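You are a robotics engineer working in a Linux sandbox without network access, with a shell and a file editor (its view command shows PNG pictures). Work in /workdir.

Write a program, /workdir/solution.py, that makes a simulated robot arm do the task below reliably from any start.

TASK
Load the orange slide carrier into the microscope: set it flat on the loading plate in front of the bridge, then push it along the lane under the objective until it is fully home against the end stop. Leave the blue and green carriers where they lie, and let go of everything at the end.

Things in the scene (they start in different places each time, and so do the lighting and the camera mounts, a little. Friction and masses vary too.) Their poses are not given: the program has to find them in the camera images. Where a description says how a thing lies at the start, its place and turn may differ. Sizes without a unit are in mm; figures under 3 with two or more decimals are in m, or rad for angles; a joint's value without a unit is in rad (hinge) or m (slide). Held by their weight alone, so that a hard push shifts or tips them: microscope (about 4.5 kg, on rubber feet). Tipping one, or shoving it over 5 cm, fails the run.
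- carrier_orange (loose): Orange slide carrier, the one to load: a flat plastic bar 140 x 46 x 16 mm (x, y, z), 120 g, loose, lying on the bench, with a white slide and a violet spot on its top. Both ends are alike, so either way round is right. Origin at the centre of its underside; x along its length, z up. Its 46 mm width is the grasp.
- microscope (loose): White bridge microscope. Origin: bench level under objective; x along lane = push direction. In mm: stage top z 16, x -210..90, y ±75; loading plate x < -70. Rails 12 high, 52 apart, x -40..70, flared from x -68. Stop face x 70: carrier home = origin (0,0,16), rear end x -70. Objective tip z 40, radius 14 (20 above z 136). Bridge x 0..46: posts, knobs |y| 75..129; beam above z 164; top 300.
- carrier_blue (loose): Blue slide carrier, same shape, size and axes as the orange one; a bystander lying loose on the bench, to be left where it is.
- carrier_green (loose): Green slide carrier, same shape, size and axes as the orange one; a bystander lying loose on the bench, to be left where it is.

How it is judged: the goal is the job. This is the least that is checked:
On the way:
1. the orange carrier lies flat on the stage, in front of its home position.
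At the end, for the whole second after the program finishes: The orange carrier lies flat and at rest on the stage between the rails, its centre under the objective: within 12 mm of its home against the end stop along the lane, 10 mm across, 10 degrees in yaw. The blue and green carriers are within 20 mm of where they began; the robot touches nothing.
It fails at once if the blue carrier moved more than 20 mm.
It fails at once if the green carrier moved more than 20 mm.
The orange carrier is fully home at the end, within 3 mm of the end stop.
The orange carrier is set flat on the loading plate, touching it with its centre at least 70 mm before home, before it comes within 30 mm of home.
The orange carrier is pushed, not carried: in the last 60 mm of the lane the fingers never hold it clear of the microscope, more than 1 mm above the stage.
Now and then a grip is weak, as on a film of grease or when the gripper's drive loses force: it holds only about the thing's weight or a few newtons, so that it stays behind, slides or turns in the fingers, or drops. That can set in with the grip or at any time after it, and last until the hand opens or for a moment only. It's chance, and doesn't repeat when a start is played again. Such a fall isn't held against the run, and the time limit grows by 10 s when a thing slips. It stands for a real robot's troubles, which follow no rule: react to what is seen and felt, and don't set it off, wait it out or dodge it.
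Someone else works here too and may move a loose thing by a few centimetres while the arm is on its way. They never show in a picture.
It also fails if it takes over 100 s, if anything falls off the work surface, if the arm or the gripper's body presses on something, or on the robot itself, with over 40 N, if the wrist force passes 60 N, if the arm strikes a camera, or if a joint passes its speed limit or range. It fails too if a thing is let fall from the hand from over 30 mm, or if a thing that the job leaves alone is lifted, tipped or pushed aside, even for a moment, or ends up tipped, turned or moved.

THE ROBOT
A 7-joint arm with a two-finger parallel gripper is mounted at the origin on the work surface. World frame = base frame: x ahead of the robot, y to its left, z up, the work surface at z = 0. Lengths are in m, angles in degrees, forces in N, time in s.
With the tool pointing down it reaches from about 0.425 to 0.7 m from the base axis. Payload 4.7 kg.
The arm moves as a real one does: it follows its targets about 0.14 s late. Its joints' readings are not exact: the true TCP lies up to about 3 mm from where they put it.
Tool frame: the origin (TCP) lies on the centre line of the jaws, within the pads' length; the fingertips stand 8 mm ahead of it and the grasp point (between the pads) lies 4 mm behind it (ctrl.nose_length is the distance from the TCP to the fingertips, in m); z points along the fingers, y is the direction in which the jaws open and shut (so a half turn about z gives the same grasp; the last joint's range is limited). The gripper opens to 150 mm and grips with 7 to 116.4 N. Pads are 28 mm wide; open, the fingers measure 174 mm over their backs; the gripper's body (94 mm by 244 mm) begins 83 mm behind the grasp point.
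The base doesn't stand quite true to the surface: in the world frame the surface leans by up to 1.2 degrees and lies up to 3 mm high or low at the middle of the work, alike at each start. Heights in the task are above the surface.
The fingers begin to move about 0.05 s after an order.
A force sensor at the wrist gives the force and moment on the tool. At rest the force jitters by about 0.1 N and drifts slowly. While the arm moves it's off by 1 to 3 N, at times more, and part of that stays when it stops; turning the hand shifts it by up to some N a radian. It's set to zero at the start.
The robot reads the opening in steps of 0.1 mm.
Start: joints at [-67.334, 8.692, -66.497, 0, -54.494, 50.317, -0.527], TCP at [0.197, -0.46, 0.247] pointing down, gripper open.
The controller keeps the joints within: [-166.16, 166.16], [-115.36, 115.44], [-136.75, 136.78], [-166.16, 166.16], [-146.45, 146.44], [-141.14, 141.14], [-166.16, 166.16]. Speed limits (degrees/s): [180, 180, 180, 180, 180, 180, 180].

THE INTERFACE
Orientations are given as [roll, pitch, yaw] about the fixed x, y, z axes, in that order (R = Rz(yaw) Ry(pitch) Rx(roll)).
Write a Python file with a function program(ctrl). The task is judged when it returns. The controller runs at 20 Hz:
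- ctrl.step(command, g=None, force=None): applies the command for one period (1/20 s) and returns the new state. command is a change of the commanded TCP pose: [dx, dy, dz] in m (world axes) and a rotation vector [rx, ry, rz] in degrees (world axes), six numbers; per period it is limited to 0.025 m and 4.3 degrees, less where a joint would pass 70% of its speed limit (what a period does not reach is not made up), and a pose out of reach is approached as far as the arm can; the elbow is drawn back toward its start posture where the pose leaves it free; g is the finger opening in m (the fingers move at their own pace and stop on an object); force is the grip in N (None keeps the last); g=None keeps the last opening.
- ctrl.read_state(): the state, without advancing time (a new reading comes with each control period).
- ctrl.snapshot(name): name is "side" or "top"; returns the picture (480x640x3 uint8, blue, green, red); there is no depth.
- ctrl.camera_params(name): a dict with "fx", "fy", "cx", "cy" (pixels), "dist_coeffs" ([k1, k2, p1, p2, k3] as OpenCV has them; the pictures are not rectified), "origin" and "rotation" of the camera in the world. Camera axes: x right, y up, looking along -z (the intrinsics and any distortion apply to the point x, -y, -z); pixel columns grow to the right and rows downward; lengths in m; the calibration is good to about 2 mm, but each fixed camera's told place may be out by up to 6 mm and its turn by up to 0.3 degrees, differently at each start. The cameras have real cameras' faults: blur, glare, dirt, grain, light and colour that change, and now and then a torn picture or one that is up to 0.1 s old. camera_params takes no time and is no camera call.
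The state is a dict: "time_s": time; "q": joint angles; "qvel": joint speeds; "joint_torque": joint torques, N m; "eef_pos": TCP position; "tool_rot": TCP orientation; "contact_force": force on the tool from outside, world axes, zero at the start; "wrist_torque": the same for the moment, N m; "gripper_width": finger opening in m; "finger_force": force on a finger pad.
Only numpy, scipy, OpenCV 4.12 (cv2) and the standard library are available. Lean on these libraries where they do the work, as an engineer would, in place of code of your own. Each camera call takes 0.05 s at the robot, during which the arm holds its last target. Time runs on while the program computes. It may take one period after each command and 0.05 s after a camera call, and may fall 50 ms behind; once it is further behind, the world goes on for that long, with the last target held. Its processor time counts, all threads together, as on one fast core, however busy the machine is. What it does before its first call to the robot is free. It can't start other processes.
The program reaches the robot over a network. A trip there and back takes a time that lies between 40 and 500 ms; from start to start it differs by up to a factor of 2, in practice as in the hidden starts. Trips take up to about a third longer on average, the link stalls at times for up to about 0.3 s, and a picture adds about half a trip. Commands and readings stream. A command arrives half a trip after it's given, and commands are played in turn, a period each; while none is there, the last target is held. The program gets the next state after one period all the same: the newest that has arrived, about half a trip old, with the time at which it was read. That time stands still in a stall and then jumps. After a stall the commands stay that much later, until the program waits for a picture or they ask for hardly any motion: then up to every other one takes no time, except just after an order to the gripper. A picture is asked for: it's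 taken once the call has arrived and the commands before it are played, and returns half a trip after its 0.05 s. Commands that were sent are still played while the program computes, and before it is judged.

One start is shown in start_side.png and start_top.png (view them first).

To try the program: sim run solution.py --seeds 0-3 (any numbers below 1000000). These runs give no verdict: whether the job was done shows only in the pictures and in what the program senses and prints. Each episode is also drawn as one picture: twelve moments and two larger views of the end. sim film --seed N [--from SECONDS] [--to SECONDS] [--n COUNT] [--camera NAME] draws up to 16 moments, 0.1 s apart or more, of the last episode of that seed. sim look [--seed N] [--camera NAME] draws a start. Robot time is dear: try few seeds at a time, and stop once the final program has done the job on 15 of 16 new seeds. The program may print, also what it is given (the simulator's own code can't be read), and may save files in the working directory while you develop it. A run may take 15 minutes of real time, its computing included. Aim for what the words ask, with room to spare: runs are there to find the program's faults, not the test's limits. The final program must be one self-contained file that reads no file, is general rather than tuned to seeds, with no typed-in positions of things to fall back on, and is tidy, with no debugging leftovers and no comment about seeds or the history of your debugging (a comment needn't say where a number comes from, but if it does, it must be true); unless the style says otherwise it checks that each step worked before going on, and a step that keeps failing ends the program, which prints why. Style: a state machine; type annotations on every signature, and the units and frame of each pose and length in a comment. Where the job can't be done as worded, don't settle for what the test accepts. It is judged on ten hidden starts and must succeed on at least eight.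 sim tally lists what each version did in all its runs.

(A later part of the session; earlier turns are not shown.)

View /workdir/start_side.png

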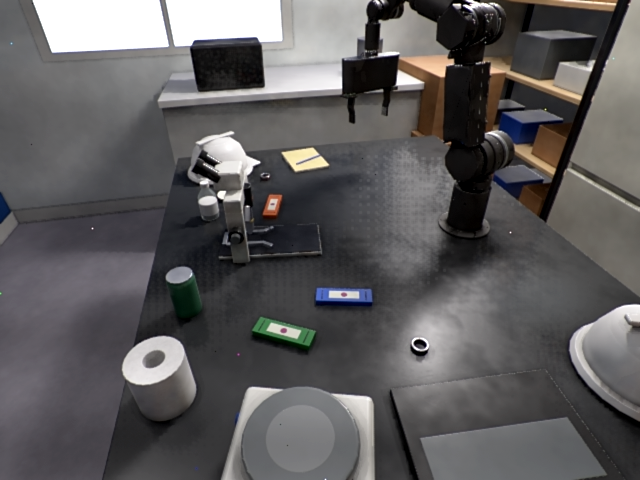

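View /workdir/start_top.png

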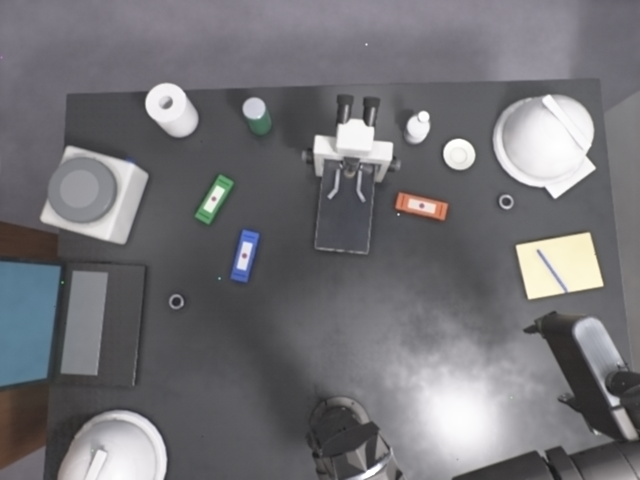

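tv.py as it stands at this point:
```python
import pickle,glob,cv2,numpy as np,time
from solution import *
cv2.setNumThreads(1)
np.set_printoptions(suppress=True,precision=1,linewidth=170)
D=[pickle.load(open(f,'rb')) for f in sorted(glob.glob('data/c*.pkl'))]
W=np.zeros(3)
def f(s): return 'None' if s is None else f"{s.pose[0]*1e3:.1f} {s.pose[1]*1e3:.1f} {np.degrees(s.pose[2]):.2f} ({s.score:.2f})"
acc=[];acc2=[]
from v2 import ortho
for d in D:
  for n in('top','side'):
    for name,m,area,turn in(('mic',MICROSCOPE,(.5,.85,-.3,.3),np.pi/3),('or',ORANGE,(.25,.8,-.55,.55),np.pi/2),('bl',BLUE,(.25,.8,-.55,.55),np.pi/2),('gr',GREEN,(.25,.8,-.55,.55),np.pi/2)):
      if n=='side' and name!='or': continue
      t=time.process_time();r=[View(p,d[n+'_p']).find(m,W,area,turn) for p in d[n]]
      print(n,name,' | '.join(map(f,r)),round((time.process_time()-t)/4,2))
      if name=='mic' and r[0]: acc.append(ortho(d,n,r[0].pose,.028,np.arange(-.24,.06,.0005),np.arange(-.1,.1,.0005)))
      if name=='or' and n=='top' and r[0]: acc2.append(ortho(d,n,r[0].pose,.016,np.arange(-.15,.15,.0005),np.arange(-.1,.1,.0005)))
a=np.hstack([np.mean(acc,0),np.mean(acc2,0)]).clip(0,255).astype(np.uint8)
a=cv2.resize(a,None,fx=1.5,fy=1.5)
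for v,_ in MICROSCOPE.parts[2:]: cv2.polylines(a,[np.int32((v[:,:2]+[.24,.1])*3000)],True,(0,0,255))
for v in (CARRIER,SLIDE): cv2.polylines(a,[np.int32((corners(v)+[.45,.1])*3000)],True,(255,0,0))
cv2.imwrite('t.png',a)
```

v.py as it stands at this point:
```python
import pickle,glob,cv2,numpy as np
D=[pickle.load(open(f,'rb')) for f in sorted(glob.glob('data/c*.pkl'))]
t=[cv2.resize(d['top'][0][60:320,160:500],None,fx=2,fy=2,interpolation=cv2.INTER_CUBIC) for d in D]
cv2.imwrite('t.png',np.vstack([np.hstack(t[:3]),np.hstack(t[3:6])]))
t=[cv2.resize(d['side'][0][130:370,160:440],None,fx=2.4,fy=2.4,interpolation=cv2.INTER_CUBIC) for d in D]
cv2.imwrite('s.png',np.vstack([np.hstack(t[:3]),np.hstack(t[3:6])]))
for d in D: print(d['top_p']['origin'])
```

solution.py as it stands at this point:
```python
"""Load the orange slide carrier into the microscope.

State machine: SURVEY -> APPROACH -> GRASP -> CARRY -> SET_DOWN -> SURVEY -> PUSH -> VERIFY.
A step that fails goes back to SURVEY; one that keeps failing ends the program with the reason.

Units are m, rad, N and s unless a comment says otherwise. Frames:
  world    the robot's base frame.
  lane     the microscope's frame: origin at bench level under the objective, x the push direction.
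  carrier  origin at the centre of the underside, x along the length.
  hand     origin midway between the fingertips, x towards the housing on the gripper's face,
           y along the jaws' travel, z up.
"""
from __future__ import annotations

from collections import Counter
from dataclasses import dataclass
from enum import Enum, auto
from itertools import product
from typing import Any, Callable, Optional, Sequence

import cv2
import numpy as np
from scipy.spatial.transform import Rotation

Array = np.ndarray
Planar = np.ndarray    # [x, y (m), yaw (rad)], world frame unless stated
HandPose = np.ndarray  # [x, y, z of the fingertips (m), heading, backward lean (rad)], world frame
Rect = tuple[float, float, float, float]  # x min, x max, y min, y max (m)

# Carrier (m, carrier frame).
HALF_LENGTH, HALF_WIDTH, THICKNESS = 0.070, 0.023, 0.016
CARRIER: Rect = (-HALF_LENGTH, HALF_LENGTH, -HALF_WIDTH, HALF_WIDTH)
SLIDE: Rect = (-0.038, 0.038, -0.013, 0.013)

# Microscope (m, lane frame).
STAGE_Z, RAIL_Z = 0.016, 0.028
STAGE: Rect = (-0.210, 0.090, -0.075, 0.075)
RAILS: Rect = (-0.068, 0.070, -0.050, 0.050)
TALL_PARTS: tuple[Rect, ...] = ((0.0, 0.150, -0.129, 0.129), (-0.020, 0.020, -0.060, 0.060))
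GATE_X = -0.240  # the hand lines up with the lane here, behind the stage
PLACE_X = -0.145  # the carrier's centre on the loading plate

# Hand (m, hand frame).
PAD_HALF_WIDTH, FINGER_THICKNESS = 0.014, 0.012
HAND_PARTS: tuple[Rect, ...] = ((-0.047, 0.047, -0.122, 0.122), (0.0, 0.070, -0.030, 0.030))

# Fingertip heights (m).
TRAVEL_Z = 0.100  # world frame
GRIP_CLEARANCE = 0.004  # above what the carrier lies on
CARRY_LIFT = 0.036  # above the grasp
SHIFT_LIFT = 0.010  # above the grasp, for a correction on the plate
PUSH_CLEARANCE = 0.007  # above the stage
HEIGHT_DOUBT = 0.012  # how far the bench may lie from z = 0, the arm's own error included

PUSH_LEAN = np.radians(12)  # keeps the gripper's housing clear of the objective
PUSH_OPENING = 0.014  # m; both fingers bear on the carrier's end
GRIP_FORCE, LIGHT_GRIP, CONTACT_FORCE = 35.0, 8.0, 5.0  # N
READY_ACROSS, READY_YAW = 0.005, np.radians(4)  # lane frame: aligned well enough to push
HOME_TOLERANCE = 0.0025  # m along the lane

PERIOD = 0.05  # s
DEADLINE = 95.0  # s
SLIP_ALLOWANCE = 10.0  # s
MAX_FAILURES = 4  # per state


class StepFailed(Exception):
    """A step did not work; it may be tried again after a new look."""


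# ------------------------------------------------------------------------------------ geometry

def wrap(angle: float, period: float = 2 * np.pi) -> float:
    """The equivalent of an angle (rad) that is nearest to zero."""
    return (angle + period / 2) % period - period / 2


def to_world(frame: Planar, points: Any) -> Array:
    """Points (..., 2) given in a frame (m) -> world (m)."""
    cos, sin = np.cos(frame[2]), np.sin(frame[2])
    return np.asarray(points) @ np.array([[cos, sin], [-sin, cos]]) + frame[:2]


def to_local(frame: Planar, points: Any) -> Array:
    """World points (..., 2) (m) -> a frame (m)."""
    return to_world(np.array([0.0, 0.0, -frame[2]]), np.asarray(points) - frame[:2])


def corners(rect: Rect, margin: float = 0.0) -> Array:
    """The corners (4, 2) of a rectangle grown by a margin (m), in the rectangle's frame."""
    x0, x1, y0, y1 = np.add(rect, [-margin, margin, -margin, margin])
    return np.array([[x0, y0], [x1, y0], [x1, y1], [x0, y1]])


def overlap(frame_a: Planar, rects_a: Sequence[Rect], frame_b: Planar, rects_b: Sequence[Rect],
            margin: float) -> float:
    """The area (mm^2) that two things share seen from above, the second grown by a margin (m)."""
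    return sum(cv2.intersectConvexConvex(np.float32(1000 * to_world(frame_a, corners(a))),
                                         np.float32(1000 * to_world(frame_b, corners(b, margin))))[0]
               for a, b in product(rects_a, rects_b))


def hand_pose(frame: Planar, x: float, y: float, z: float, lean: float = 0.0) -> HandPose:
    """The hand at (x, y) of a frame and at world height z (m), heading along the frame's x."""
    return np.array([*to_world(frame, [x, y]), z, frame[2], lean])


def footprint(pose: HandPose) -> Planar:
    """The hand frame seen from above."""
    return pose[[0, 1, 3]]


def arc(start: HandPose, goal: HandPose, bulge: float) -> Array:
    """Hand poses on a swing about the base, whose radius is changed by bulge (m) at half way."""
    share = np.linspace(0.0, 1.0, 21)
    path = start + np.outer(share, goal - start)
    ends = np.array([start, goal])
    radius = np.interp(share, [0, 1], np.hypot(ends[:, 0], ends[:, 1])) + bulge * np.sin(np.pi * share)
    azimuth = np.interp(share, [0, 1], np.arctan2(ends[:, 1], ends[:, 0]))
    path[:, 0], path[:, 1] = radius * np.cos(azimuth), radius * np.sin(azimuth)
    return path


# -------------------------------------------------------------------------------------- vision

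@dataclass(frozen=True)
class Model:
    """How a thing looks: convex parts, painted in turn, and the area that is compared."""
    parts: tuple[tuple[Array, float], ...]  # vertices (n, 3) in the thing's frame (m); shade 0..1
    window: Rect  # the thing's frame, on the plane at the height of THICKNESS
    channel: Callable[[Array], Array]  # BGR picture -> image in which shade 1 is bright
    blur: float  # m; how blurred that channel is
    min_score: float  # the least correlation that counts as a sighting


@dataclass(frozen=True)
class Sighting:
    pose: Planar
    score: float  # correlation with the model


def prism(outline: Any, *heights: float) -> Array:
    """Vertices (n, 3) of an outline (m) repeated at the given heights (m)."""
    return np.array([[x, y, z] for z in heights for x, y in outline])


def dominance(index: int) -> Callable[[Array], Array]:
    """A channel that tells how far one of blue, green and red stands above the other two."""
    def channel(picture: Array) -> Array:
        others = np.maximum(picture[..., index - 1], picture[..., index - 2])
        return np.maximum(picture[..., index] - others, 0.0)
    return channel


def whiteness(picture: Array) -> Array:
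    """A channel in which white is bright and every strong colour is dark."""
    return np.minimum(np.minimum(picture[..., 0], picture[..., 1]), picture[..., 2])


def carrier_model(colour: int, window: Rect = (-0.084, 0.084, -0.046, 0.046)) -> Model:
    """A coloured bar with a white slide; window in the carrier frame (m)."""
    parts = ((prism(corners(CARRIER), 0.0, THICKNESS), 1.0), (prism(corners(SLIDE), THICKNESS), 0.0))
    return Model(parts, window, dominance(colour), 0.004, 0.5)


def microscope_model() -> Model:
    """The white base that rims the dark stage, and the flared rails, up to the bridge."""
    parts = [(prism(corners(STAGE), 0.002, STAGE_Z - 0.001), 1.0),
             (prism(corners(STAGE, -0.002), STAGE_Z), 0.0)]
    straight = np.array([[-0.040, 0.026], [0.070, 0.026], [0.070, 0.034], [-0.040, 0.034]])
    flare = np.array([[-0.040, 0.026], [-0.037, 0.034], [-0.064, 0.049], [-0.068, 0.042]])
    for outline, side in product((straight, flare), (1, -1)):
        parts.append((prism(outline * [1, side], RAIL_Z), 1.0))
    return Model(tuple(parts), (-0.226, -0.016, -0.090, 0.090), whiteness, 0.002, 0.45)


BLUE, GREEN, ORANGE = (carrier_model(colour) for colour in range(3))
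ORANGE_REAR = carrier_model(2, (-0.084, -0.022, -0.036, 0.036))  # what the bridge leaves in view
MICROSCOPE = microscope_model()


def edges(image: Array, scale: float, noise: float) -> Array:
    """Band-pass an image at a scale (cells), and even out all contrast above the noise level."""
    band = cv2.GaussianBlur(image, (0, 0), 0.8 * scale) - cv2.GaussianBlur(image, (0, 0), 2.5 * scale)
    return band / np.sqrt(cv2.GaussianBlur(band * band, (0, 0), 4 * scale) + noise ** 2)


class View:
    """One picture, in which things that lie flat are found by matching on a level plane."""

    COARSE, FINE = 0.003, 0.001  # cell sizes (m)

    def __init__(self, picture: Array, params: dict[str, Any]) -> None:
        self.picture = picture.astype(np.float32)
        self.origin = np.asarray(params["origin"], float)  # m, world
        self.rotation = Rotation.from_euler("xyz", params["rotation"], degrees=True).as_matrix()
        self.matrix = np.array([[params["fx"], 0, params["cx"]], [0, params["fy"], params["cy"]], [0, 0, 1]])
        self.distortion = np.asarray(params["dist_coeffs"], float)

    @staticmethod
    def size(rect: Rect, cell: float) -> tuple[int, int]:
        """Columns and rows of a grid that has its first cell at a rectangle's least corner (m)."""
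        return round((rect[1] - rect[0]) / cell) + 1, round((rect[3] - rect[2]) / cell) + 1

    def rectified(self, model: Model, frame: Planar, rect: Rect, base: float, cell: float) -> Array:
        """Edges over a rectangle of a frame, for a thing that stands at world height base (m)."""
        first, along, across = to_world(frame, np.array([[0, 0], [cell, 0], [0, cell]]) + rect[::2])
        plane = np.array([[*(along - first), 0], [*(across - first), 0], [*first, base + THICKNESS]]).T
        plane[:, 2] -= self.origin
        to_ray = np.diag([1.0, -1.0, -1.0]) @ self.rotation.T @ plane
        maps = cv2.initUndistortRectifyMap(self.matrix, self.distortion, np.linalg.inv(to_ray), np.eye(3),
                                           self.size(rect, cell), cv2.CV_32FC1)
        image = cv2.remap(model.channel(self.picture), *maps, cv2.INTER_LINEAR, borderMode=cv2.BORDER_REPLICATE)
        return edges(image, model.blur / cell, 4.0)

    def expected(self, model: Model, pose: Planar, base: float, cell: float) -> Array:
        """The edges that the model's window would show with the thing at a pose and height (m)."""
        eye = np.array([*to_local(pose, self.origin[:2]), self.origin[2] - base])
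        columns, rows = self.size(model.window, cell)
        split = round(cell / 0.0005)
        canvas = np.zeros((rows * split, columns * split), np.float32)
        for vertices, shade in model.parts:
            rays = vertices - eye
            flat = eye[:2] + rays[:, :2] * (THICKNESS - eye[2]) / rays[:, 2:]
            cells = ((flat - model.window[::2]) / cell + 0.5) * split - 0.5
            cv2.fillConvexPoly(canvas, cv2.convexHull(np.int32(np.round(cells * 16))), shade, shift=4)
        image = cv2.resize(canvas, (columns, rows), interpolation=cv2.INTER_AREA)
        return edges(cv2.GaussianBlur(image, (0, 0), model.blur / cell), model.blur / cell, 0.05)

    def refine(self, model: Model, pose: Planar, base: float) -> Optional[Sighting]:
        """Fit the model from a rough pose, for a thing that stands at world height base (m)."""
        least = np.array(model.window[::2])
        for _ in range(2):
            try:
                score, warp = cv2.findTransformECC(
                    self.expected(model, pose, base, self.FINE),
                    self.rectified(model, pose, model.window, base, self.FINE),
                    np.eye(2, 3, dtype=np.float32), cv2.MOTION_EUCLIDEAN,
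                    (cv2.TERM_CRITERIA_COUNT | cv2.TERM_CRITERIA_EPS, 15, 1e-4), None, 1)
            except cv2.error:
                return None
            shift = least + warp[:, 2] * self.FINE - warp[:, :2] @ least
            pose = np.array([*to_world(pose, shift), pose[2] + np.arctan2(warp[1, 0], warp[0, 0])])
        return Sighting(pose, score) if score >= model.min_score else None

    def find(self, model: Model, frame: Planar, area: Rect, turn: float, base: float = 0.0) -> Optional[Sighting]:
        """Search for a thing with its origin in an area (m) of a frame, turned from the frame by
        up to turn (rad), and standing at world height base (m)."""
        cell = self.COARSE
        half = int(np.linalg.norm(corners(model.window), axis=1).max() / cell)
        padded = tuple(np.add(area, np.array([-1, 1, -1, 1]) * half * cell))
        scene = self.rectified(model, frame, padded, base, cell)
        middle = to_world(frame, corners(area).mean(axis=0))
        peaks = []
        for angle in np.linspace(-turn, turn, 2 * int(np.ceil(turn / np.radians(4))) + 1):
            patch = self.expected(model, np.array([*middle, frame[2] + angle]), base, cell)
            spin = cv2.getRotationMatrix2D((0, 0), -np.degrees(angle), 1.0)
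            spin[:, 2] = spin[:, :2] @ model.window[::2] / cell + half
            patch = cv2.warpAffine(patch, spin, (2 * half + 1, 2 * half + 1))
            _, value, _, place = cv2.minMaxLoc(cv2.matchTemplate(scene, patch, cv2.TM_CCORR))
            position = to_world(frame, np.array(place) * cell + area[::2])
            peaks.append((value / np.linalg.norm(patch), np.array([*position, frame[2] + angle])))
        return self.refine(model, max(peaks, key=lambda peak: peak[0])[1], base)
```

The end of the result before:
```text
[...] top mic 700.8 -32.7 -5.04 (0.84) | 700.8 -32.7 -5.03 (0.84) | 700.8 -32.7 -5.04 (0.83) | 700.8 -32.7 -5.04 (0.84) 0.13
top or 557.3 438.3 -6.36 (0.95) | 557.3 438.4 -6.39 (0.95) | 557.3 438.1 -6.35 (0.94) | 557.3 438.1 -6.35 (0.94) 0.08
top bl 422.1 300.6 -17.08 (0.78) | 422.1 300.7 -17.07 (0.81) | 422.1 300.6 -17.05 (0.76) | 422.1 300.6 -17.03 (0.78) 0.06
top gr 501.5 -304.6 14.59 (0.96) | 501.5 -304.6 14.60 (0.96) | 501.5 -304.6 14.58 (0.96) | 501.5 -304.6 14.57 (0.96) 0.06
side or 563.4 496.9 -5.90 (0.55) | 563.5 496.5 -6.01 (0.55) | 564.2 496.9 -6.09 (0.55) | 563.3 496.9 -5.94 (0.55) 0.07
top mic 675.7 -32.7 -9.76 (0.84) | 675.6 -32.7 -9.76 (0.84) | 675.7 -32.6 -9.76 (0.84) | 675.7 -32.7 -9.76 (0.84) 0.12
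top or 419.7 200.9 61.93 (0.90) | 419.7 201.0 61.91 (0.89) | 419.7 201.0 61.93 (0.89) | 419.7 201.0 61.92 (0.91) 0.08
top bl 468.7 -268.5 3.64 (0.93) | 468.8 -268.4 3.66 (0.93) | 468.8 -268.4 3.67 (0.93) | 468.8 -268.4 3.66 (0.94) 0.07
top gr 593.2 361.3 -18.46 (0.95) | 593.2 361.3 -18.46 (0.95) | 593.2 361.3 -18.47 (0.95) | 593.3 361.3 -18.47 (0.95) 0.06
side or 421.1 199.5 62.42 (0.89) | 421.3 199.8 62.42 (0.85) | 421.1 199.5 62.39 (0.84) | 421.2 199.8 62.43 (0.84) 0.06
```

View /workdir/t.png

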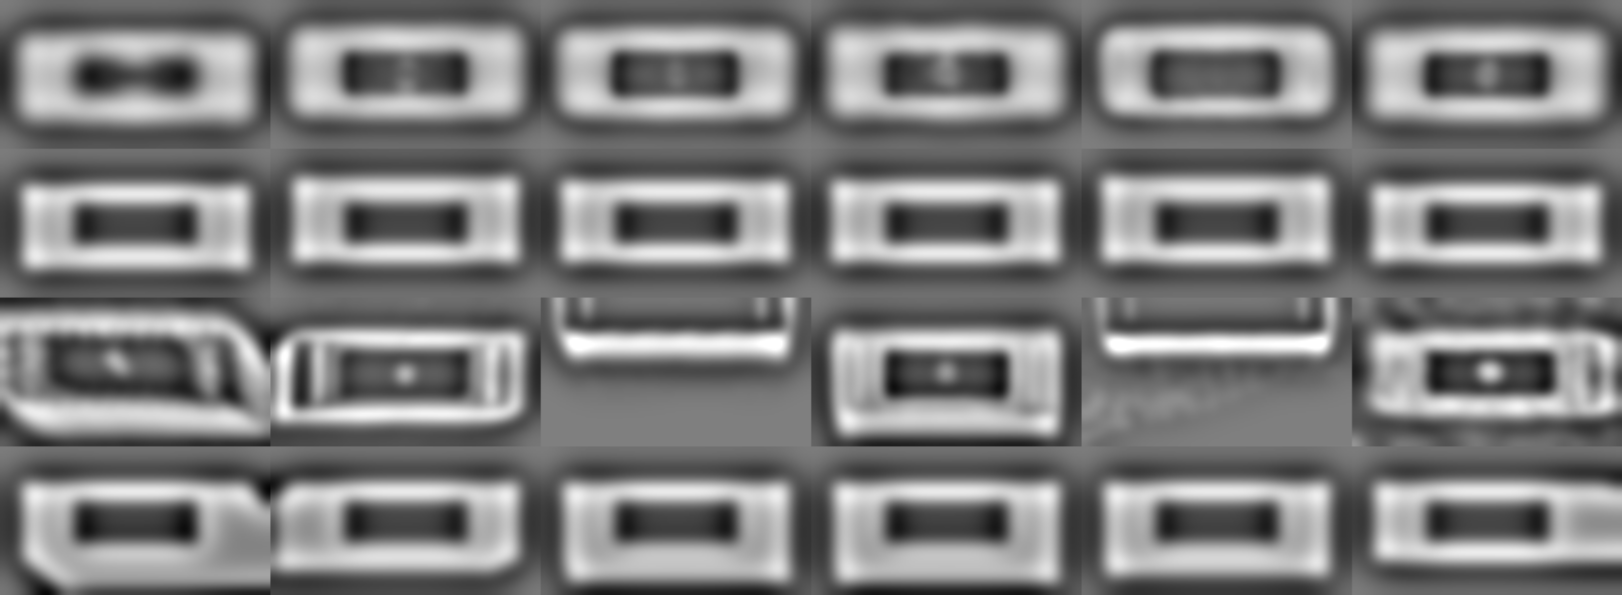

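```bash
cd /workdir; python3 - <<'E'
s=open('solution.py').read()
a=s.index('def dominance');b=s.index('def whiteness')
s=s[:a]+s[b:]
a=s.index('def carrier_model');b=s.index('def microscope_model')
s=s[:a]+'''def carrier_model(weights: Sequence[float], window: Rect = (-0.090, 0.090, -0.050, 0.050)) -> Model:
    """A bar with a white slide. The weights of blue, green and red bring out the bar's colour."""
    def channel(picture: Array) -> Array:
        return np.maximum(picture @ np.float32(weights), 0.0)

    parts = ((prism(corners(CARRIER), 0.0, THICKNESS), 1.0), (prism(corners(SLIDE), THICKNESS), 0.0))
    return Model(parts, window, channel, 0.004, 0.5)


'''+s[b:]
s=s.replace('''BLUE, GREEN, ORANGE = (carrier_model(colour) for colour in range(3))
ORANGE_REAR = carrier_model(2, (''','''BLUE, GREEN, ORANGE = carrier_model((1, 0, -1)), carrier_model((-0.5, 1, -0.5)), carrier_model((-1, 0, 1))
ORANGE_REAR = carrier_model((-1, 0, 1), (''')
open('solution.py','w').write(s)
E
python3 tv.py | grep -v mic; cat > tv3.py <<'E'
import pickle,glob,cv2,numpy as np
from solution import *
p=pickle.load(open(sorted(glob.glob('data/c*.pkl'))[2],'rb'))['top_p']
W=np.zeros(3)
def f(s): return 'None' if s is None else f"{s.pose[0]*1e3:.0f} {s.pose[1]*1e3:.0f} {np.degrees(s.pose[2]):.0f} ({s.score:.2f})"
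for i in range(7,31):
  v=View(cv2.imread(f'pics/look_{i}.png'),p)
  print(i+3,' | '.join(f(v.find(m,W,a,t)) for m,a,t in((MICROSCOPE,(.5,.85,-.3,.3),np.pi/3),*[(m,(.25,.8,-.55,.55),np.pi/2) for m in(ORANGE,BLUE,GREEN)])))
E
python3 tv3.py
```

```text
top or 482.2 -320.3 39.48 (0.96) | 482.3 -320.3 39.49 (0.96) | 482.3 -320.3 39.51 (0.96) | 482.3 -320.3 39.52 (0.96) 0.08
top bl 623.9 324.4 -12.61 (0.93) | 623.9 324.3 -12.65 (0.92) | 624.0 324.3 -12.64 (0.92) | 624.0 324.3 -12.60 (0.93) 0.08
top gr 401.1 251.0 5.53 (0.94) | 401.2 251.1 5.43 (0.94) | 401.1 251.1 5.47 (0.94) | 401.1 251.1 5.54 (0.94) 0.07
side or 475.8 -336.7 40.66 (0.74) | 477.1 -334.5 40.33 (0.84) | 477.0 -334.6 40.39 (0.84) | 476.9 -334.9 40.44 (0.82) 0.07
top or 645.3 269.6 -60.74 (0.97) | 645.3 269.6 -60.74 (0.97) | 645.3 269.6 -60.75 (0.97) | 645.3 269.6 -60.75 (0.97) 0.07
top bl 434.9 296.8 -21.91 (0.94) | 434.9 296.8 -21.90 (0.94) | 434.9 296.8 -21.89 (0.94) | 434.9 296.7 -21.89 (0.93) 0.09
top gr 507.4 -304.3 5.98 (0.94) | 507.4 -304.3 5.97 (0.94) | 507.4 -304.3 5.99 (0.94) | 507.4 -304.3 5.96 (0.94) 0.07
side or 638.2 278.3 -60.89 (0.96) | 638.2 278.1 -60.83 (0.97) | 638.3 278.4 -60.97 (0.92) | 638.2 278.3 -60.89 (0.96) 0.07
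top or 517.2 287.4 -3.25 (0.96) | 517.2 287.5 -3.29 (0.96) | 517.2 287.5 -3.28 (0.96) | 517.2 287.5 -3.27 (0.96) 0.08
top bl 573.9 -209.3 15.07 (0.89) | 573.9 -209.3 15.08 (0.88) | 573.9 -209.3 15.07 (0.89) | 573.9 -209.3 15.10 (0.89) 0.07
top gr 627.0 393.8 -12.19 (0.94) | 627.0 393.8 -12.19 (0.94) | 627.0 393.8 -12.21 (0.94) | 627.0 393.8 -12.19 (0.94) 0.07
side or 524.6 283.2 -2.87 (0.81) | 524.5 283.4 -2.85 (0.90) | 524.5 283.2 -2.89 (0.84) | 524.5 283.5 -2.86 (0.94) 0.07
top or 542.8 268.1 -5.88 (0.94) | 542.9 268.1 -5.95 (0.94) | 542.8 268.0 -5.95 (0.93) | 542.7 268.1 -5.83 (0.94) 0.08
top bl 486.9 -333.2 -26.96 (0.92) | 486.8 -333.2 -26.60 (0.91) | 486.8 -333.0 -26.69 (0.92) | 487.0 -333.2 -26.73 (0.92) 0.08
top gr 366.9 300.6 4.68 (0.95) | 366.8 300.5 4.59 (0.95) | 366.8 300.6 4.57 (0.94) | 366.6 300.6 4.59 (0.95) 0.06
side or 544.2 277.7 -5.87 (0.97) | 544.1 277.6 -5.84 (0.94) | 544.1 277.6 -5.84 (0.94) | 544.2 277.7 -5.87 (0.97) 0.07
top or 557.4 438.3 -6.39 (0.96) | 557.4 438.4 -6.42 (0.96) | 557.4 438.1 -6.36 (0.96) | 557.4 438.3 -6.40 (0.95) 0.09
top bl 422.2 300.8 -16.99 (0.84) | 422.2 300.8 -17.04 (0.86) | 422.3 300.7 -16.96 (0.83) | 422.2 300.8 -16.98 (0.84) 0.09
top gr 501.5 -304.7 14.57 (0.92) | 501.5 -304.7 14.58 (0.92) | 501.5 -304.7 14.56 (0.91) | 501.5 -304.7 14.55 (0.92) 0.08
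side or 559.3 448.7 -6.41 (0.69) | 558.5 448.6 -6.22 (0.79) | 559.1 448.7 -6.34 (0.69) | 559.2 448.6 -6.31 (0.69) 0.08
top or 419.7 200.9 61.94 (0.90) | 419.8 200.9 61.93 (0.90) | 419.8 200.9 61.94 (0.90) | 419.8 201.0 61.94 (0.91) 0.07
top bl 468.7 -268.5 3.62 (0.92) | 468.8 -268.5 3.65 (0.92) | 468.8 -268.5 3.66 (0.92) | 468.8 -268.5 3.67 (0.93) 0.08
top gr 593.2 361.4 -18.45 (0.94) | 593.2 361.3 -18.45 (0.94) | 593.2 361.3 -18.44 (0.94) | 593.3 361.3 -18.45 (0.94) 0.07
side or 420.8 198.7 62.53 (0.95) | 421.1 199.1 62.66 (0.95) | 420.7 199.1 62.43 (0.95) | 421.0 199.2 62.53 (0.94) 0.07
10 695 10 -11 (0.85) | 633 365 35 (0.91) | 554 -255 5 (0.91) | 447 316 30 (0.95)
11 615 -108 -11 (0.83) | 571 -380 -8 (0.86) | 427 263 7 (0.96) | 631 347 20 (0.91)
12 697 103 -9 (0.80) | 519 389 72 (0.88) | 444 -298 14 (0.88) | 661 345 7 (0.93)
13 715 74 -6 (0.78) | 465 351 74 (0.95) | 619 364 26 (0.94) | 455 -321 -12 (0.93)
14 707 9 6 (0.77) | 679 320 55 (0.93) | 537 -299 -11 (0.85) | 471 260 -10 (0.91)
15 631 -41 -12 (0.78) | 589 242 84 (0.95) | 447 299 31 (0.93) | 497 -303 1 (0.93)
16 602 -89 -4 (0.82) | 412 158 -1 (0.92) | 465 -315 17 (0.91) | 567 391 15 (0.94)
17 666 -23 -5 (0.86) | 333 -335 51 (0.94) | 411 250 -12 (0.87) | 610 300 -27 (0.91)
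18 678 54 -12 (0.79) | 625 -255 83 (0.88) | 497 290 16 (0.78) | 655 351 -15 (0.81)
19 568 136 -11 (0.71) | 326 307 43 (0.95) | 462 -322 -17 (0.92) | 525 495 23 (0.95)
20 632 -0 -1 (0.87) | 535 364 67 (0.95) | 481 -344 -13 (0.95) | 406 235 8 (0.94)
21 670 -17 -10 (0.78) | 617 -297 -45 (0.87) | 607 409 2 (0.92) | 483 300 12 (0.93)
22 704 -20 3 (0.74) | 538 402 -91 (0.93) | 468 255 -4 (0.92) | 495 -332 17 (0.90)
23 697 -31 -11 (0.65) | 456 -233 77 (0.92) | 477 308 12 (0.95) | 681 341 1 (0.94)
24 589 83 -2 (0.84) | 398 384 -48 (0.93) | 568 458 11 (0.92) | 535 -393 -19 (0.93)
25 734 52 -3 (0.71) | 628 270 33 (0.94) | 516 -288 15 (0.93) | 480 289 15 (0.95)
26 625 24 2 (0.86) | 514 -249 61 (0.97) | 465 298 2 (0.91) | 599 394 -15 (0.94)
27 717 75 -6 (0.83) | 585 293 33 (0.89) | 594 -332 -4 (0.94) | 620 408 -7 (0.94)
28 629 -7 -12 (0.77) | 530 -387 -23 (0.94) | 605 361 6 (0.93) | 388 245 -10 (0.94)
29 700 95 -5 (0.75) | 614 -230 69 (0.90) | 415 295 10 (0.96) | 594 371 -19 (0.91)
30 645 -78 3 (0.83) | 396 216 -35 (0.96) | 560 384 -1 (0.94) | 553 -286 9 (0.93)
31 672 1 -3 (0.79) | 418 -198 -83 (0.91) | 613 402 30 (0.93) | 400 310 4 (0.94)
32 646 137 -4 (0.77) | 575 379 -12 (0.96) | 530 -294 8 (0.92) | 470 287 14 (0.94)
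33 645 -96 -8 (0.77) | 477 -309 64 (0.90) | 631 317 -19 (0.91) | 476 252 2 (0.92)
```

```bash
cd /workdir; sed -i 's/channel, 0.004, 0.5)/channel, 0.004, 0.65)/; s/whiteness, 0.002, 0.45)/whiteness, 0.002, 0.5)/' solution.py; cat >> solution.py <<'E'


class Eyes:
    """The two fixed cameras."""

    WORLD = np.zeros(3)
    BENCH_AREA: Rect = (0.25, 0.80, -0.55, 0.55)  # m, world: within the arm's reach
    MICROSCOPE_AREA: Rect = (0.45, 0.90, -0.35, 0.35)

    def __init__(self, ctrl: Any) -> None:
        self.ctrl = ctrl
        self.params = {name: ctrl.camera_params(name) for name in ("top", "side")}

    def view(self, name: str) -> View:
        return View(self.ctrl.snapshot(name), self.params[name])

    def confirmed(self, locate: Callable[[View], Sequence[Optional[Sighting]]]) -> Optional[tuple[View, Array]]:
        """Take top pictures until two agree on all that is sought, so that a torn one cannot mislead.
        Returns the last view and the mean poses (n, 3), or None."""
        earlier: list[Array] = []
        for _ in range(4):
            view = self.view("top")
            sightings = locate(view)
            if not all(sightings):
                continue
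            poses = np.array([sighting.pose for sighting in sightings])
            for other in earlier:
                change = other - poses
                change[:, 2] = wrap(change[:, 2], np.pi)
                if np.all(np.abs(change) < [0.0015, 0.0015, np.radians(1.5)]):
                    return view, poses + change / 2
            earlier.append(poses)
        return None

    def find_microscope(self, view: View, last: Optional[Planar]) -> Optional[Sighting]:
        """Look where it was last seen, then wherever its lane would point away from the robot."""
        near = None if last is None else view.find(MICROSCOPE, last, (-0.06, 0.06, -0.06, 0.06), np.radians(12))
        return near or view.find(MICROSCOPE, self.WORLD, self.MICROSCOPE_AREA, np.radians(60))

    def find_carrier(self, view: View, model: Model, lane: Optional[Planar] = None) -> Optional[Sighting]:
        """Search the bench; given the lane, allow for the height of a carrier on the stage."""
        seen = view.find(model, self.WORLD, self.BENCH_AREA, np.pi / 2)
        if seen and lane is not None and over_stage(lane, seen.pose):
            return view.refine(model, seen.pose, STAGE_Z)
        return seen

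    @staticmethod
    def track_carrier(view: View, last: Planar, base: float) -> Optional[Sighting]:
        """The orange carrier near its last pose, standing at world height base (m)."""
        return view.find(ORANGE, last, (-0.075, 0.075, -0.075, 0.075), np.radians(40), base)


def over_stage(lane: Planar, pose: Planar) -> bool:
    """Whether a thing's centre is over the stage."""
    x, y = to_local(lane, pose[:2])
    return bool(STAGE[0] < x < STAGE[1] and STAGE[2] < y < STAGE[3])


# ----------------------------------------------------------------------------------------- arm

class Arm:
    """Moves the hand frame. The controller takes changes of pose, so the target is tallied here."""

    HAND_TO_TOOL = Rotation.from_euler("xyz", [180, 0, 180], degrees=True)

    def __init__(self, ctrl: Any) -> None:
        self.ctrl = ctrl
        self.state: dict[str, Any] = ctrl.read_state()
        self.opening: Optional[float] = None  # m
        self.grip = GRIP_FORCE
        self.carrying = False
        self.adopt_measured_pose()

    def tool_pose(self, pose: HandPose) -> tuple[Array, Rotation]:
        """TCP position (m) and tool orientation in the world for a hand pose."""
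        rotation = Rotation.from_euler("yz", [-pose[4], pose[3]]) * self.HAND_TO_TOOL
        return pose[:3] - rotation.apply([0, 0, self.ctrl.nose_length]), rotation

    def measured_rotation(self) -> Rotation:
        return Rotation.from_euler("xyz", self.state["tool_rot"], degrees=True)

    @property
    def tip(self) -> Array:
        """The measured position of the fingertips (m, world)."""
        return self.state["eef_pos"] + self.measured_rotation().apply([0, 0, self.ctrl.nose_length])

    @property
    def holds_carrier(self) -> bool:
        return abs(self.state["gripper_width"] - 2 * HALF_WIDTH) < 0.004

    def adopt_measured_pose(self) -> None:
        """With the arm at rest, take its measured pose as the present target."""
        self.sent = np.array(self.state["eef_pos"], float), self.measured_rotation()
        heading, pitch, _ = (self.sent[1] * self.HAND_TO_TOOL.inv()).as_euler("ZYX")
        self.target: HandPose = np.array([*self.tip, heading, -pitch])

    def step(self, pose: HandPose) -> None:
        """Command a pose for one period."""
        position, rotation = self.tool_pose(pose)
        turn = (rotation * self.sent[1].inv()).as_rotvec(degrees=True)
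        self.state = self.ctrl.step([*(position - self.sent[0]), *turn], g=self.opening, force=self.grip)
        self.sent, self.target = (position, rotation), pose.copy()
        if self.carrying and not self.holds_carrier:
            self.carrying = False
            raise StepFailed("the carrier slipped out of the fingers")

    def wait(self, done: Callable[[], bool], timeout: float) -> bool:
        """Hold the target until a condition is met or the timeout (s) is over."""
        for _ in range(round(timeout / PERIOD)):
            self.step(self.target)
            if done():
                return True
        return False

    def follow(self, path: Array, speed: float) -> None:
        """Run through hand poses with a smooth start and stop, at up to a speed (m/s)."""
        legs = np.diff(path, axis=0)
        seconds = np.maximum(np.linalg.norm(legs[:, :3], axis=1) / speed,
                             np.abs(legs[:, 3:]).max(axis=1) / np.radians(65))
        knots = np.concatenate([[0.0], np.cumsum(seconds + 1e-6)])
        count = max(4, int(np.ceil(1.5 * knots[-1] / PERIOD)))
        for share in np.arange(1, count + 1) / count:
            along = knots[-1] * share ** 2 * (3 - 2 * share)
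            self.step(np.array([np.interp(along, knots, column) for column in path.T]))

    def move(self, goal: HandPose, speed: float) -> None:
        self.follow(np.array([self.target, goal]), speed)

    def move_to_height(self, z: float, speed: float) -> None:
        """Move the fingertips straight up or down to a world height (m), at a speed (m/s)."""
        self.move(np.array([*self.target[:2], z, *self.target[3:]]), speed)

    def arrived(self) -> bool:
        return bool(np.linalg.norm(self.tip - self.target[:3]) < 0.002
                    and (self.measured_rotation() * self.sent[1].inv()).magnitude() < np.radians(0.6)
                    and np.abs(self.state["qvel"]).max() < 2.0)

    def settle(self) -> None:
        """Wait, in free space, until the arm is at its target, and make up any lasting error."""
        goal = self.target
        for _ in range(2):
            if self.wait(self.arrived, 1.5):
                return
            self.adopt_measured_pose()
            self.move(goal, 0.1)
        if not self.wait(self.arrived, 1.0) and np.linalg.norm(self.tip - goal[:3]) > 0.004:
            raise StepFailed("the arm does not reach its target")

    def set_jaws(self, opening: float) -> None:
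        """Open or close the empty jaws to a width (m) and wait for them."""
        self.opening, self.grip, self.carrying = opening, GRIP_FORCE, False
        if not self.wait(lambda: abs(self.state["gripper_width"] - opening) < 0.003, 2.5):
            raise StepFailed("the jaws do not reach their opening")

    def resting_force(self) -> Array:
        """The wrist's present reading (N, world), to be taken as zero."""
        readings = []
        for _ in range(5):
            self.step(self.target)
            readings.append(self.state["contact_force"])
        return np.median(readings, axis=0)

    def feel(self, goal: HandPose, zero: Array, lead: float) -> Optional[Array]:
        """Move straight to a goal until something resists; returns the fingertip position (m, world)
        at the contact, or None. The target stays about lead (m) ahead of the measured position at
        most, which bounds the force however late the readings come."""
        start = self.target
        length = np.linalg.norm(goal[:3] - start[:3])
        direction = (goal[:3] - start[:3]) / max(length, 1e-9)
        covered, pressing = 0.0, 0
        while covered < length:
            ahead = (self.target[:3] - self.tip) @ direction
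            covered = min(length, covered + np.clip(lead - ahead, 0.001 * PERIOD, 2.5 * lead * PERIOD))
            self.step(start + (goal - start) * covered / length)
            resistance = (zero - self.state["contact_force"]) @ direction
            pressing = pressing + 1 if resistance > CONTACT_FORCE else 0
            if pressing >= 2:
                return self.tip
        return None

    def feel_down(self, expected: float, doubt: float, zero: Array) -> float:
        """Lower the fingertips to a contact expected at a world height, give or take doubt (m).
        Returns the height of the contact."""
        for z, lead in ((expected + doubt, 0.006), (expected - 0.025, 0.003)):
            if z < self.target[2]:
                contact = self.feel(np.array([*self.target[:2], z, *self.target[3:]]), zero, lead)
                if contact is not None:
                    return contact[2]
        raise StepFailed("nothing was felt under the hand")

    def ease_off(self, floor: float, clearance: float) -> None:
        """Come off a contact at world height floor and stop a clearance above it (m)."""
        self.step(np.array([*self.target[:2], floor + clearance + 0.002, *self.target[3:]]))
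        for _ in range(50):
            if self.tip[2] > floor + 0.001:
                break
            self.step(self.target + [0, 0, 0.006 * PERIOD, 0, 0])
        self.move_to_height(floor + clearance, 0.05)
        self.wait(self.arrived, 1.0)


# ---------------------------------------------------------------------------------------- task

class State(Enum):
    SURVEY = auto()
    APPROACH = auto()
    GRASP = auto()
    CARRY = auto()
    SET_DOWN = auto()
    PUSH = auto()
    VERIFY = auto()
    DONE = auto()


class Loader:
    """The state machine: each handler does one step, checks it and returns the next state.

    Poses of things are kept as the top camera reports them; reach() adds that camera's error.
    """

    def __init__(self, ctrl: Any) -> None:
        self.eyes = Eyes(ctrl)
        self.arm = Arm(ctrl)
        self.lane: Optional[Planar] = None
        self.carrier: Optional[Planar] = None
        self.bystanders: dict[str, Planar] = {}
        self.camera_error = np.zeros(3)  # Planar: the arm's coordinates less the top camera's
        self.side_offset: Optional[Planar] = None  # the side camera's coordinates less the top camera's
        self.stage_z: Optional[float] = None  # m, world: the loading plate as felt by the fingertips
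        self.grasp_x = 0.0  # m, hand frame: the carrier's centre
        self.grasp_z = 0.0  # m, world: the fingertips when they closed
        self.released_at: Optional[Planar] = None  # the hand, when it last set the carrier down
        self.stop_felt = False
        self.deadline = DEADLINE

    def run(self) -> None:
        handlers = {State.SURVEY: self.survey, State.APPROACH: self.approach, State.GRASP: self.grasp,
                    State.CARRY: self.carry, State.SET_DOWN: self.set_down, State.PUSH: self.push,
                    State.VERIFY: self.verify}
        state, entries = State.SURVEY, Counter()
        while state is not State.DONE:
            entries[state] += 1
            if self.arm.state["time_s"] > self.deadline:
                return self.log(f"giving up: out of time before {state.name}")
            if entries[state] > MAX_TRIES * (2 if state is State.SURVEY else 1):
                return self.log(f"giving up: {state.name} was tried {entries[state] - 1} times without success")
            try:
                state = handlers[state]()
            except StepFailed as failure:
                self.log(f"{state.name} failed: {failure}")
                if state in (State.CARRY, State.SET_DOWN):
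                    self.deadline = DEADLINE + SLIP_ALLOWANCE
                state = State.CARRY if self.arm.carrying else State.SURVEY
        self.log("done: the orange carrier is home")

    def log(self, message: str) -> None:
        print(f"[{self.arm.state['time_s']:5.1f} s] {message}")

    # Planning

    def reach(self, seen: Planar) -> Planar:
        """A pose as the top camera sees it -> the arm's coordinates."""
        return seen + self.camera_error

    def carrier_in_lane(self) -> Planar:
        """The carrier's pose in the lane frame, its yaw within a quarter turn."""
        return np.array([*to_local(self.lane, self.carrier[:2]), wrap(self.carrier[2] - self.lane[2], np.pi)])

    def carrier_base(self) -> float:
        """The nominal height (m) of what the carrier lies on."""
        return STAGE_Z if over_stage(self.lane, self.carrier) else 0.0

    def bridge_overlap(self, hand: Planar, margin: float) -> float:
        return overlap(hand, HAND_PARTS, self.reach(self.lane), TALL_PARTS, margin)

    def bystander_overlap(self, frame: Planar, rects: Sequence[Rect], margin: float) -> float:
        return sum(overlap(frame, rects, self.reach(pose), [CARRIER], margin) for pose in self.bystanders.values())

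    def swing(self, goal: HandPose, speed: float) -> None:
        """Swing to a pose on the arc that best clears the bridge and keeps a load away from the rest."""
        load = [tuple(np.add(CARRIER, [self.grasp_x, self.grasp_x, 0, 0]))]

        def cost(bulge: float) -> float:
            path = arc(self.arm.target, goal, bulge)
            total = 2000 * abs(bulge) + 1e6 * np.maximum(MIN_RADIUS - np.hypot(*path[:, :2].T), 0).sum()
            for hand in map(footprint, path):
                total += 100 * self.bridge_overlap(hand, 0.025)
                if self.arm.carrying:
                    total += 10 * overlap(hand, load, self.reach(self.lane), [RAILS, *TALL_PARTS], 0.015)
                    total += self.bystander_overlap(hand, load, 0.010) / 10
            return total

        path = arc(self.arm.target, goal, min(np.arange(-0.12, 0.121, 0.03), key=cost))
        if any(self.bridge_overlap(hand, 0.0) for hand in map(footprint, path)):
            raise StepFailed("no way past the bridge")
        self.arm.follow(path, speed)

    def plan_grasp(self) -> tuple[HandPose, float]:
        """The hover pose and the opening (m) for the grasp with the most room around it."""
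        carrier, lane = self.reach(self.carrier), self.reach(self.lane)
        nearest = lane[2] + wrap(carrier[2] - lane[2], np.pi)
        azimuth = np.arctan2(carrier[1], carrier[0])
        options = []
        for heading, shift, opening in product((nearest, nearest - np.copysign(np.pi, nearest)),
                                               np.arange(-0.045, 0.046, 0.015), (0.090, 0.078, 0.068)):
            pose = hand_pose(np.array([*carrier[:2], heading]), shift, 0.0, TRAVEL_Z)
            hand = footprint(pose)
            if abs(heading - azimuth) > np.radians(150) or self.bridge_overlap(hand, 0.010):
                continue
            back = opening / 2 + FINGER_THICKNESS
            fingers = [(-PAD_HALF_WIDTH, PAD_HALF_WIDTH, -back, back)]
            ledge = RAILS if over_stage(lane, carrier) else STAGE
            cost = (10 * self.bystander_overlap(hand, fingers, 0.012) + 2 * overlap(hand, fingers, lane, [ledge], 0.008)
                    + self.bridge_overlap(hand, 0.025) + 2000 * abs(shift) - 2000 * opening
                    + 50 * abs(heading - lane[2]))
            options.append((cost, pose, opening, shift))
        if not options:
            raise StepFailed("the bridge leaves no room to grasp the carrier")
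        _, pose, opening, shift = min(options, key=lambda option: option[0])
        self.grasp_x = -shift
        return pose, opening

    def park(self, side: int) -> None:
        """Lift the empty hand and take the arm out of the top camera's view of the stage,
        to the robot's left (+1) or right (-1)."""
        self.arm.move_to_height(max(TRAVEL_Z, self.arm.target[2]), 0.2)
        plate = to_world(self.lane, [PLACE_X, 0.0])
        azimuth = np.arctan2(plate[1], plate[0]) + side * np.radians(30)
        self.swing(hand_pose(np.array([0.0, 0.0, azimuth]), 0.44, 0.0, TRAVEL_Z), TRAVEL_SPEED)
        self.arm.wait(lambda: np.linalg.norm(self.arm.tip - self.arm.target[:3]) < 0.03, 1.0)

    # States

    def survey(self) -> State:
        """Find everything, and decide between picking the carrier up and pushing it."""
        def locate(view: View) -> list[Optional[Sighting]]:
            lane = self.eyes.find_microscope(view, self.lane)
            return [lane, lane and self.eyes.find_carrier(view, ORANGE, lane.pose)]

        found = self.eyes.confirmed(locate) if self.lane is None else None
        if self.lane is not None:
            side = 1 if to_local(self.lane, self.arm.target[:2])[1] < -0.05 else -1
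            for parking in (side, -side):
                self.park(parking)
                if found := self.eyes.confirmed(locate):
                    break
        if not found:
            raise StepFailed("the microscope and the orange carrier were not both seen")
        view, (self.lane, self.carrier) = found
        self.learn_camera_error()
        x, y, yaw = self.carrier_in_lane()
        self.log(f"carrier seen at x {1000 * x:.1f} mm, y {1000 * y:.1f} mm, {np.degrees(yaw):.1f} deg in the lane frame")
        if self.stage_z is not None and x > PLACE_X - 0.035 and abs(y) < READY_ACROSS and abs(yaw) < READY_YAW:
            return State.PUSH
        for name, model in (("blue", BLUE), ("green", GREEN)):
            if seen := self.eyes.find_carrier(view, model):
                self.bystanders[name] = seen.pose
        seen = self.eyes.track_carrier(self.eyes.view("side"), self.carrier, self.carrier_base())
        self.side_offset = None
        if seen and np.linalg.norm(seen.pose[:2] - self.carrier[:2]) < 0.030:
            self.side_offset = seen.pose - self.carrier
        return State.APPROACH

    def learn_camera_error(self) -> None:
        """The jaws centred the carrier, so where it is now seen gives the camera's error across them."""
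        hand, self.released_at = self.released_at, None
        if hand is None:
            return
        along, across = to_local(hand, self.reach(self.carrier)[:2])
        if abs(along) < 0.06 and abs(across) < 0.018 and abs(wrap(self.carrier[2] - hand[2], np.pi)) < np.radians(2.5):
            self.camera_error[:2] += hand[:2] - to_world(hand, [0.0, across])

    def carrier_moved(self) -> bool:
        """Look past the hand at the carrier, and take its new pose if someone has moved it."""
        for name, offset in (("side", self.side_offset), ("top", np.zeros(3))):
            if offset is None:
                continue
            if seen := self.eyes.track_carrier(self.eyes.view(name), self.carrier + offset, self.carrier_base()):
                change = seen.pose - offset - self.carrier
                if np.linalg.norm(change[:2]) < 0.005 and abs(change[2]) < np.radians(4):
                    return False
                self.log(f"the carrier has moved by {1000 * np.linalg.norm(change[:2]):.0f} mm ({name} camera)")
                self.carrier = self.carrier + change
                return True
        self.log("the hand hides the carrier; going by the last look")
        return False

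    def approach(self) -> State:
        """Hover over the carrier with open jaws, following it if it is moved meanwhile."""
        for _ in range(MAX_TRIES):
            pose, self.arm.opening = self.plan_grasp()
            self.swing(pose, TRAVEL_SPEED)
            self.arm.settle()
            if not self.carrier_moved():
                return State.GRASP
        raise StepFailed("the carrier is seen in a new place at every look")

    def grasp(self) -> State:
        """Feel for what the carrier lies on, and close just above that."""
        arm, base = self.arm, self.carrier_base()
        known = base > 0 and self.stage_z is not None
        expected, doubt = (self.stage_z, 0.004) if known else (base, HEIGHT_DOUBT)
        arm.move_to_height(expected + doubt + THICKNESS + 0.002, 0.12)
        arm.settle()
        floor = arm.feel_down(expected, doubt, arm.resting_force())
        arm.ease_off(floor, GRIP_CLEARANCE)
        opening, arm.opening = arm.opening, 0.0
        widths = []

        def jaws_stopped() -> bool:
            widths.append(arm.state["gripper_width"])
            return widths[-1] < opening - 0.005 and len(widths) > 8 and np.ptp(widths[-8:]) < 0.0004

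        arm.wait(jaws_stopped, 3.0)
        if not arm.holds_carrier:
            arm.set_jaws(opening)
            raise StepFailed(f"the jaws closed to {1000 * widths[-1]:.0f} mm")
        arm.carrying, self.grasp_z = True, arm.tip[2]
        self.log(f"grasped {1000 * (self.grasp_z - floor):.1f} mm above a surface felt at z {1000 * floor:.1f} mm")
        return State.CARRY

    def carry(self) -> State:
        """Bring the carrier, low, over the loading plate; Arm.step watches the grip on the way."""
        arm, lane = self.arm, self.reach(self.lane)
        x, y = to_local(lane, arm.target[:2])
        on_plate = over_stage(self.lane, self.carrier) and x < PLACE_X + 0.02 and abs(y) < 0.02
        z = self.grasp_z + (SHIFT_LIFT if on_plate else CARRY_LIFT)
        arm.move_to_height(z, 0.08)
        if not over_stage(self.lane, self.carrier):
            self.swing(hand_pose(lane, GATE_X, 0.0, z), CARRY_SPEED)
        arm.move(hand_pose(lane, PLACE_X - self.grasp_x, 0.0, z), CARRY_SPEED)
        arm.settle()
        return State.SET_DOWN

    def set_down(self) -> State:
        """Lower the carrier until it bears on the plate, let go, and feel the plate's height."""
        arm = self.arm
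        arm.grip = LIGHT_GRIP  # lets the carrier turn flat in the fingers as it lands
        zero = arm.resting_force()
        expected = self.grasp_z + STAGE_Z - self.carrier_base()
        landed = arm.feel_down(expected, 0.008, zero)
        hand = np.array([*arm.tip[:2], arm.target[3]])
        arm.move_to_height(landed, 0.05)
        arm.set_jaws(0.076)
        self.stage_z = arm.feel_down(landed - GRIP_CLEARANCE, 0.010, zero)
        self.released_at = hand
        self.log(f"set down {1000 * (landed - self.stage_z):.1f} mm above the plate, felt at z {1000 * self.stage_z:.1f} mm")
        return State.SURVEY

    def push(self) -> State:
        """Push the carrier's rear end with both fingers until the end stop is felt."""
        arm, lane = self.arm, self.reach(self.lane)
        x, y, _ = self.carrier_in_lane()
        z = self.stage_z + PUSH_CLEARANCE
        behind = HALF_LENGTH + PAD_HALF_WIDTH  # from the carrier's centre to the fingertips' centre

        def at(centre: float, across: float, height: float = z) -> HandPose:
            """The hand pushing a carrier centred at (centre, across) of the lane (m)."""
            return hand_pose(lane, centre - behind, across, height, PUSH_LEAN)

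        self.stop_felt = False
        arm.opening = PUSH_OPENING
        self.swing(at(x - 0.022, y, TRAVEL_Z), TRAVEL_SPEED)
        arm.move_to_height(z + THICKNESS, 0.12)
        arm.settle()
        zero = arm.resting_force()
        if arm.feel(at(x - 0.022, y), zero, 0.006) is not None:
            raise StepFailed("something is in the way behind the carrier")
        # Meet the carrier, steer it to the centre line before the rails, run, then creep to the stop.
        legs = ((x, y, 0.007), (x + 0.035, 0.0, 0.007), (-0.014, 0.0, 0.007), (0.016, 0.0, 0.003))
        contact = None
        for index, (centre, across, lead) in enumerate(legs):
            if contact is None and (index == len(legs) - 1 or centre <= -0.014):
                contact = arm.feel(at(centre, across), zero, lead)
        end = to_local(lane, arm.tip[:2])[0] + behind
        arm.move(at(end - 0.025, 0.0), 0.15)
        self.stop_felt = contact is not None and end > -0.020
        self.log(f"push ended {1000 * end:+.1f} mm from the expected home, {'without' if contact is None else 'in'} contact")
        return State.VERIFY

    def verify(self) -> State:
        """Check in the picture that the carrier's rear end is where it lies at home."""
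        def locate(view: View) -> list[Optional[Sighting]]:
            lane = self.eyes.find_microscope(view, self.lane)
            return [lane, lane and view.find(ORANGE_REAR, lane.pose, (-0.120, 0.012, -0.009, 0.009), 0.0, STAGE_Z)]

        self.park(-1)
        found = self.eyes.confirmed(locate)
        if not found:
            raise StepFailed("the carrier is not seen in the lane")
        self.lane, self.carrier = found[1]
        x, y, _ = self.carrier_in_lane()
        self.log(f"carrier seen at x {1000 * x:.1f} mm, y {1000 * y:.1f} mm in the lane frame")
        return State.DONE if self.stop_felt and x > -HOME_TOLERANCE else State.PUSH


def program(ctrl: Any) -> None:
    cv2.setNumThreads(1)
    Loader(ctrl).run()
E
sed -i 's/^MAX_FAILURES = 4  # per state/MAX_TRIES = 5  # per state/; s|^PERIOD = 0.05  # s|TRAVEL_SPEED, CARRY_SPEED = 0.30, 0.18  # m/s\nMIN_RADIUS = 0.36  # m from the base axis, on the way\n\nPERIOD = 0.05  # s|' solution.py
cat > mkdev.sh <<'E'
cp solution.py dev.py; cat >> dev.py <<'F'

_program=program
def program(ctrl):
    import pickle,time
    L={'s':[],'p':[],'par':{n:ctrl.camera_params(n) for n in('top','side')}}
    class C:
        nose_length=ctrl.nose_length
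        def read_state(s): return ctrl.read_state()
        def camera_params(s,n): return ctrl.camera_params(n)
        def step(s,c,g=None,force=None):
            r=ctrl.step(c,g=g,force=force); L['s'].append((c,g,force,r)); return r
        def snapshot(s,n):
            p=ctrl.snapshot(n); L['p'].append((n,ctrl.read_state()['time_s'],p)); return p
    try: _program(C())
    finally:
        k=int(L['par']['top']['origin'][0]*1e5); print('log',k); pickle.dump(L,open(f'/workdir/data/r{k}.pkl','wb'))
F
E
sh mkdev.sh; sim run dev.py --seeds 0-1
```

```text
seed 0: ran (58.53 s, 0.88 s of it while the program computed)
  peaks (forces smoothed over 0.04 s; joint_speed as a share of its limit): {'wrist_N': 15.77, 'joint_speed': 0.31}
  printed:
    [  0.0 s] carrier seen at x -82.1 mm, y 208.7 mm, -49.5 deg in the lane frame
    [  0.0 s] APPROACH failed: no way past the bridge
    [  6.1 s] carrier seen at x -81.9 mm, y 208.7 mm, -49.6 deg in the lane frame
    [ 22.4 s] grasped 3.8 mm above a surface felt at z -4.4 mm
    [ 31.8 s] set down 3.7 mm above the plate, felt at z 15.3 mm
    [ 34.2 s] carrier seen at x -142.8 mm, y 2.7 mm, 0.5 deg in the lane frame
    [ 54.0 s] push ended -2.6 mm from the expected home, in contact
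    [ 56.2 s] carrier seen at x 0.1 mm, y 0.3 mm in the lane frame
    [ 56.2 s] done: the orange carrier is home
    log 35873
seed 1: ran (84.31 s, 0.9 s of it while the program computed)
  peaks (forces smoothed over 0.04 s; joint_speed as a share of its limit): {'wrist_N': 19.66, 'joint_speed': 0.21}
  printed:
    [  0.0 s] carrier seen at x -101.8 mm, y 310.9 mm, -13.5 deg in the lane frame
    [ 19.2 s] grasped 3.5 mm above a surface felt at z -4.0 mm
    [ 29.1 s] set down 3.4 mm above the plate, felt at z 16.9 mm
    [ 31.4 s] carrier seen at x -142.1 mm, y 11.0 mm, 0.5 deg in the lane frame
    [ 44.3 s] grasped 3.5 mm above a surface felt at z 16.9 mm
    [ 50.4 s] set down 3.5 mm above the plate, felt at z 17.0 mm
    [ 52.6 s] carrier seen at x -144.4 mm, y 1.3 mm, 0.1 deg in the lane frame
    [ 79.3 s] push ended +6.4 mm from the expected home, in contact
    [ 81.6 s] carrier seen at x -0.8 mm, y 1.7 mm in the lane frame
    [ 81.6 s] done: the orange carrier is home
    log 34048
seed 0 drawn, picture: /workdir/pics/film_9_0.png
seed 1 drawn, picture: /workdir/pics/film_9_1.png
2 run
```

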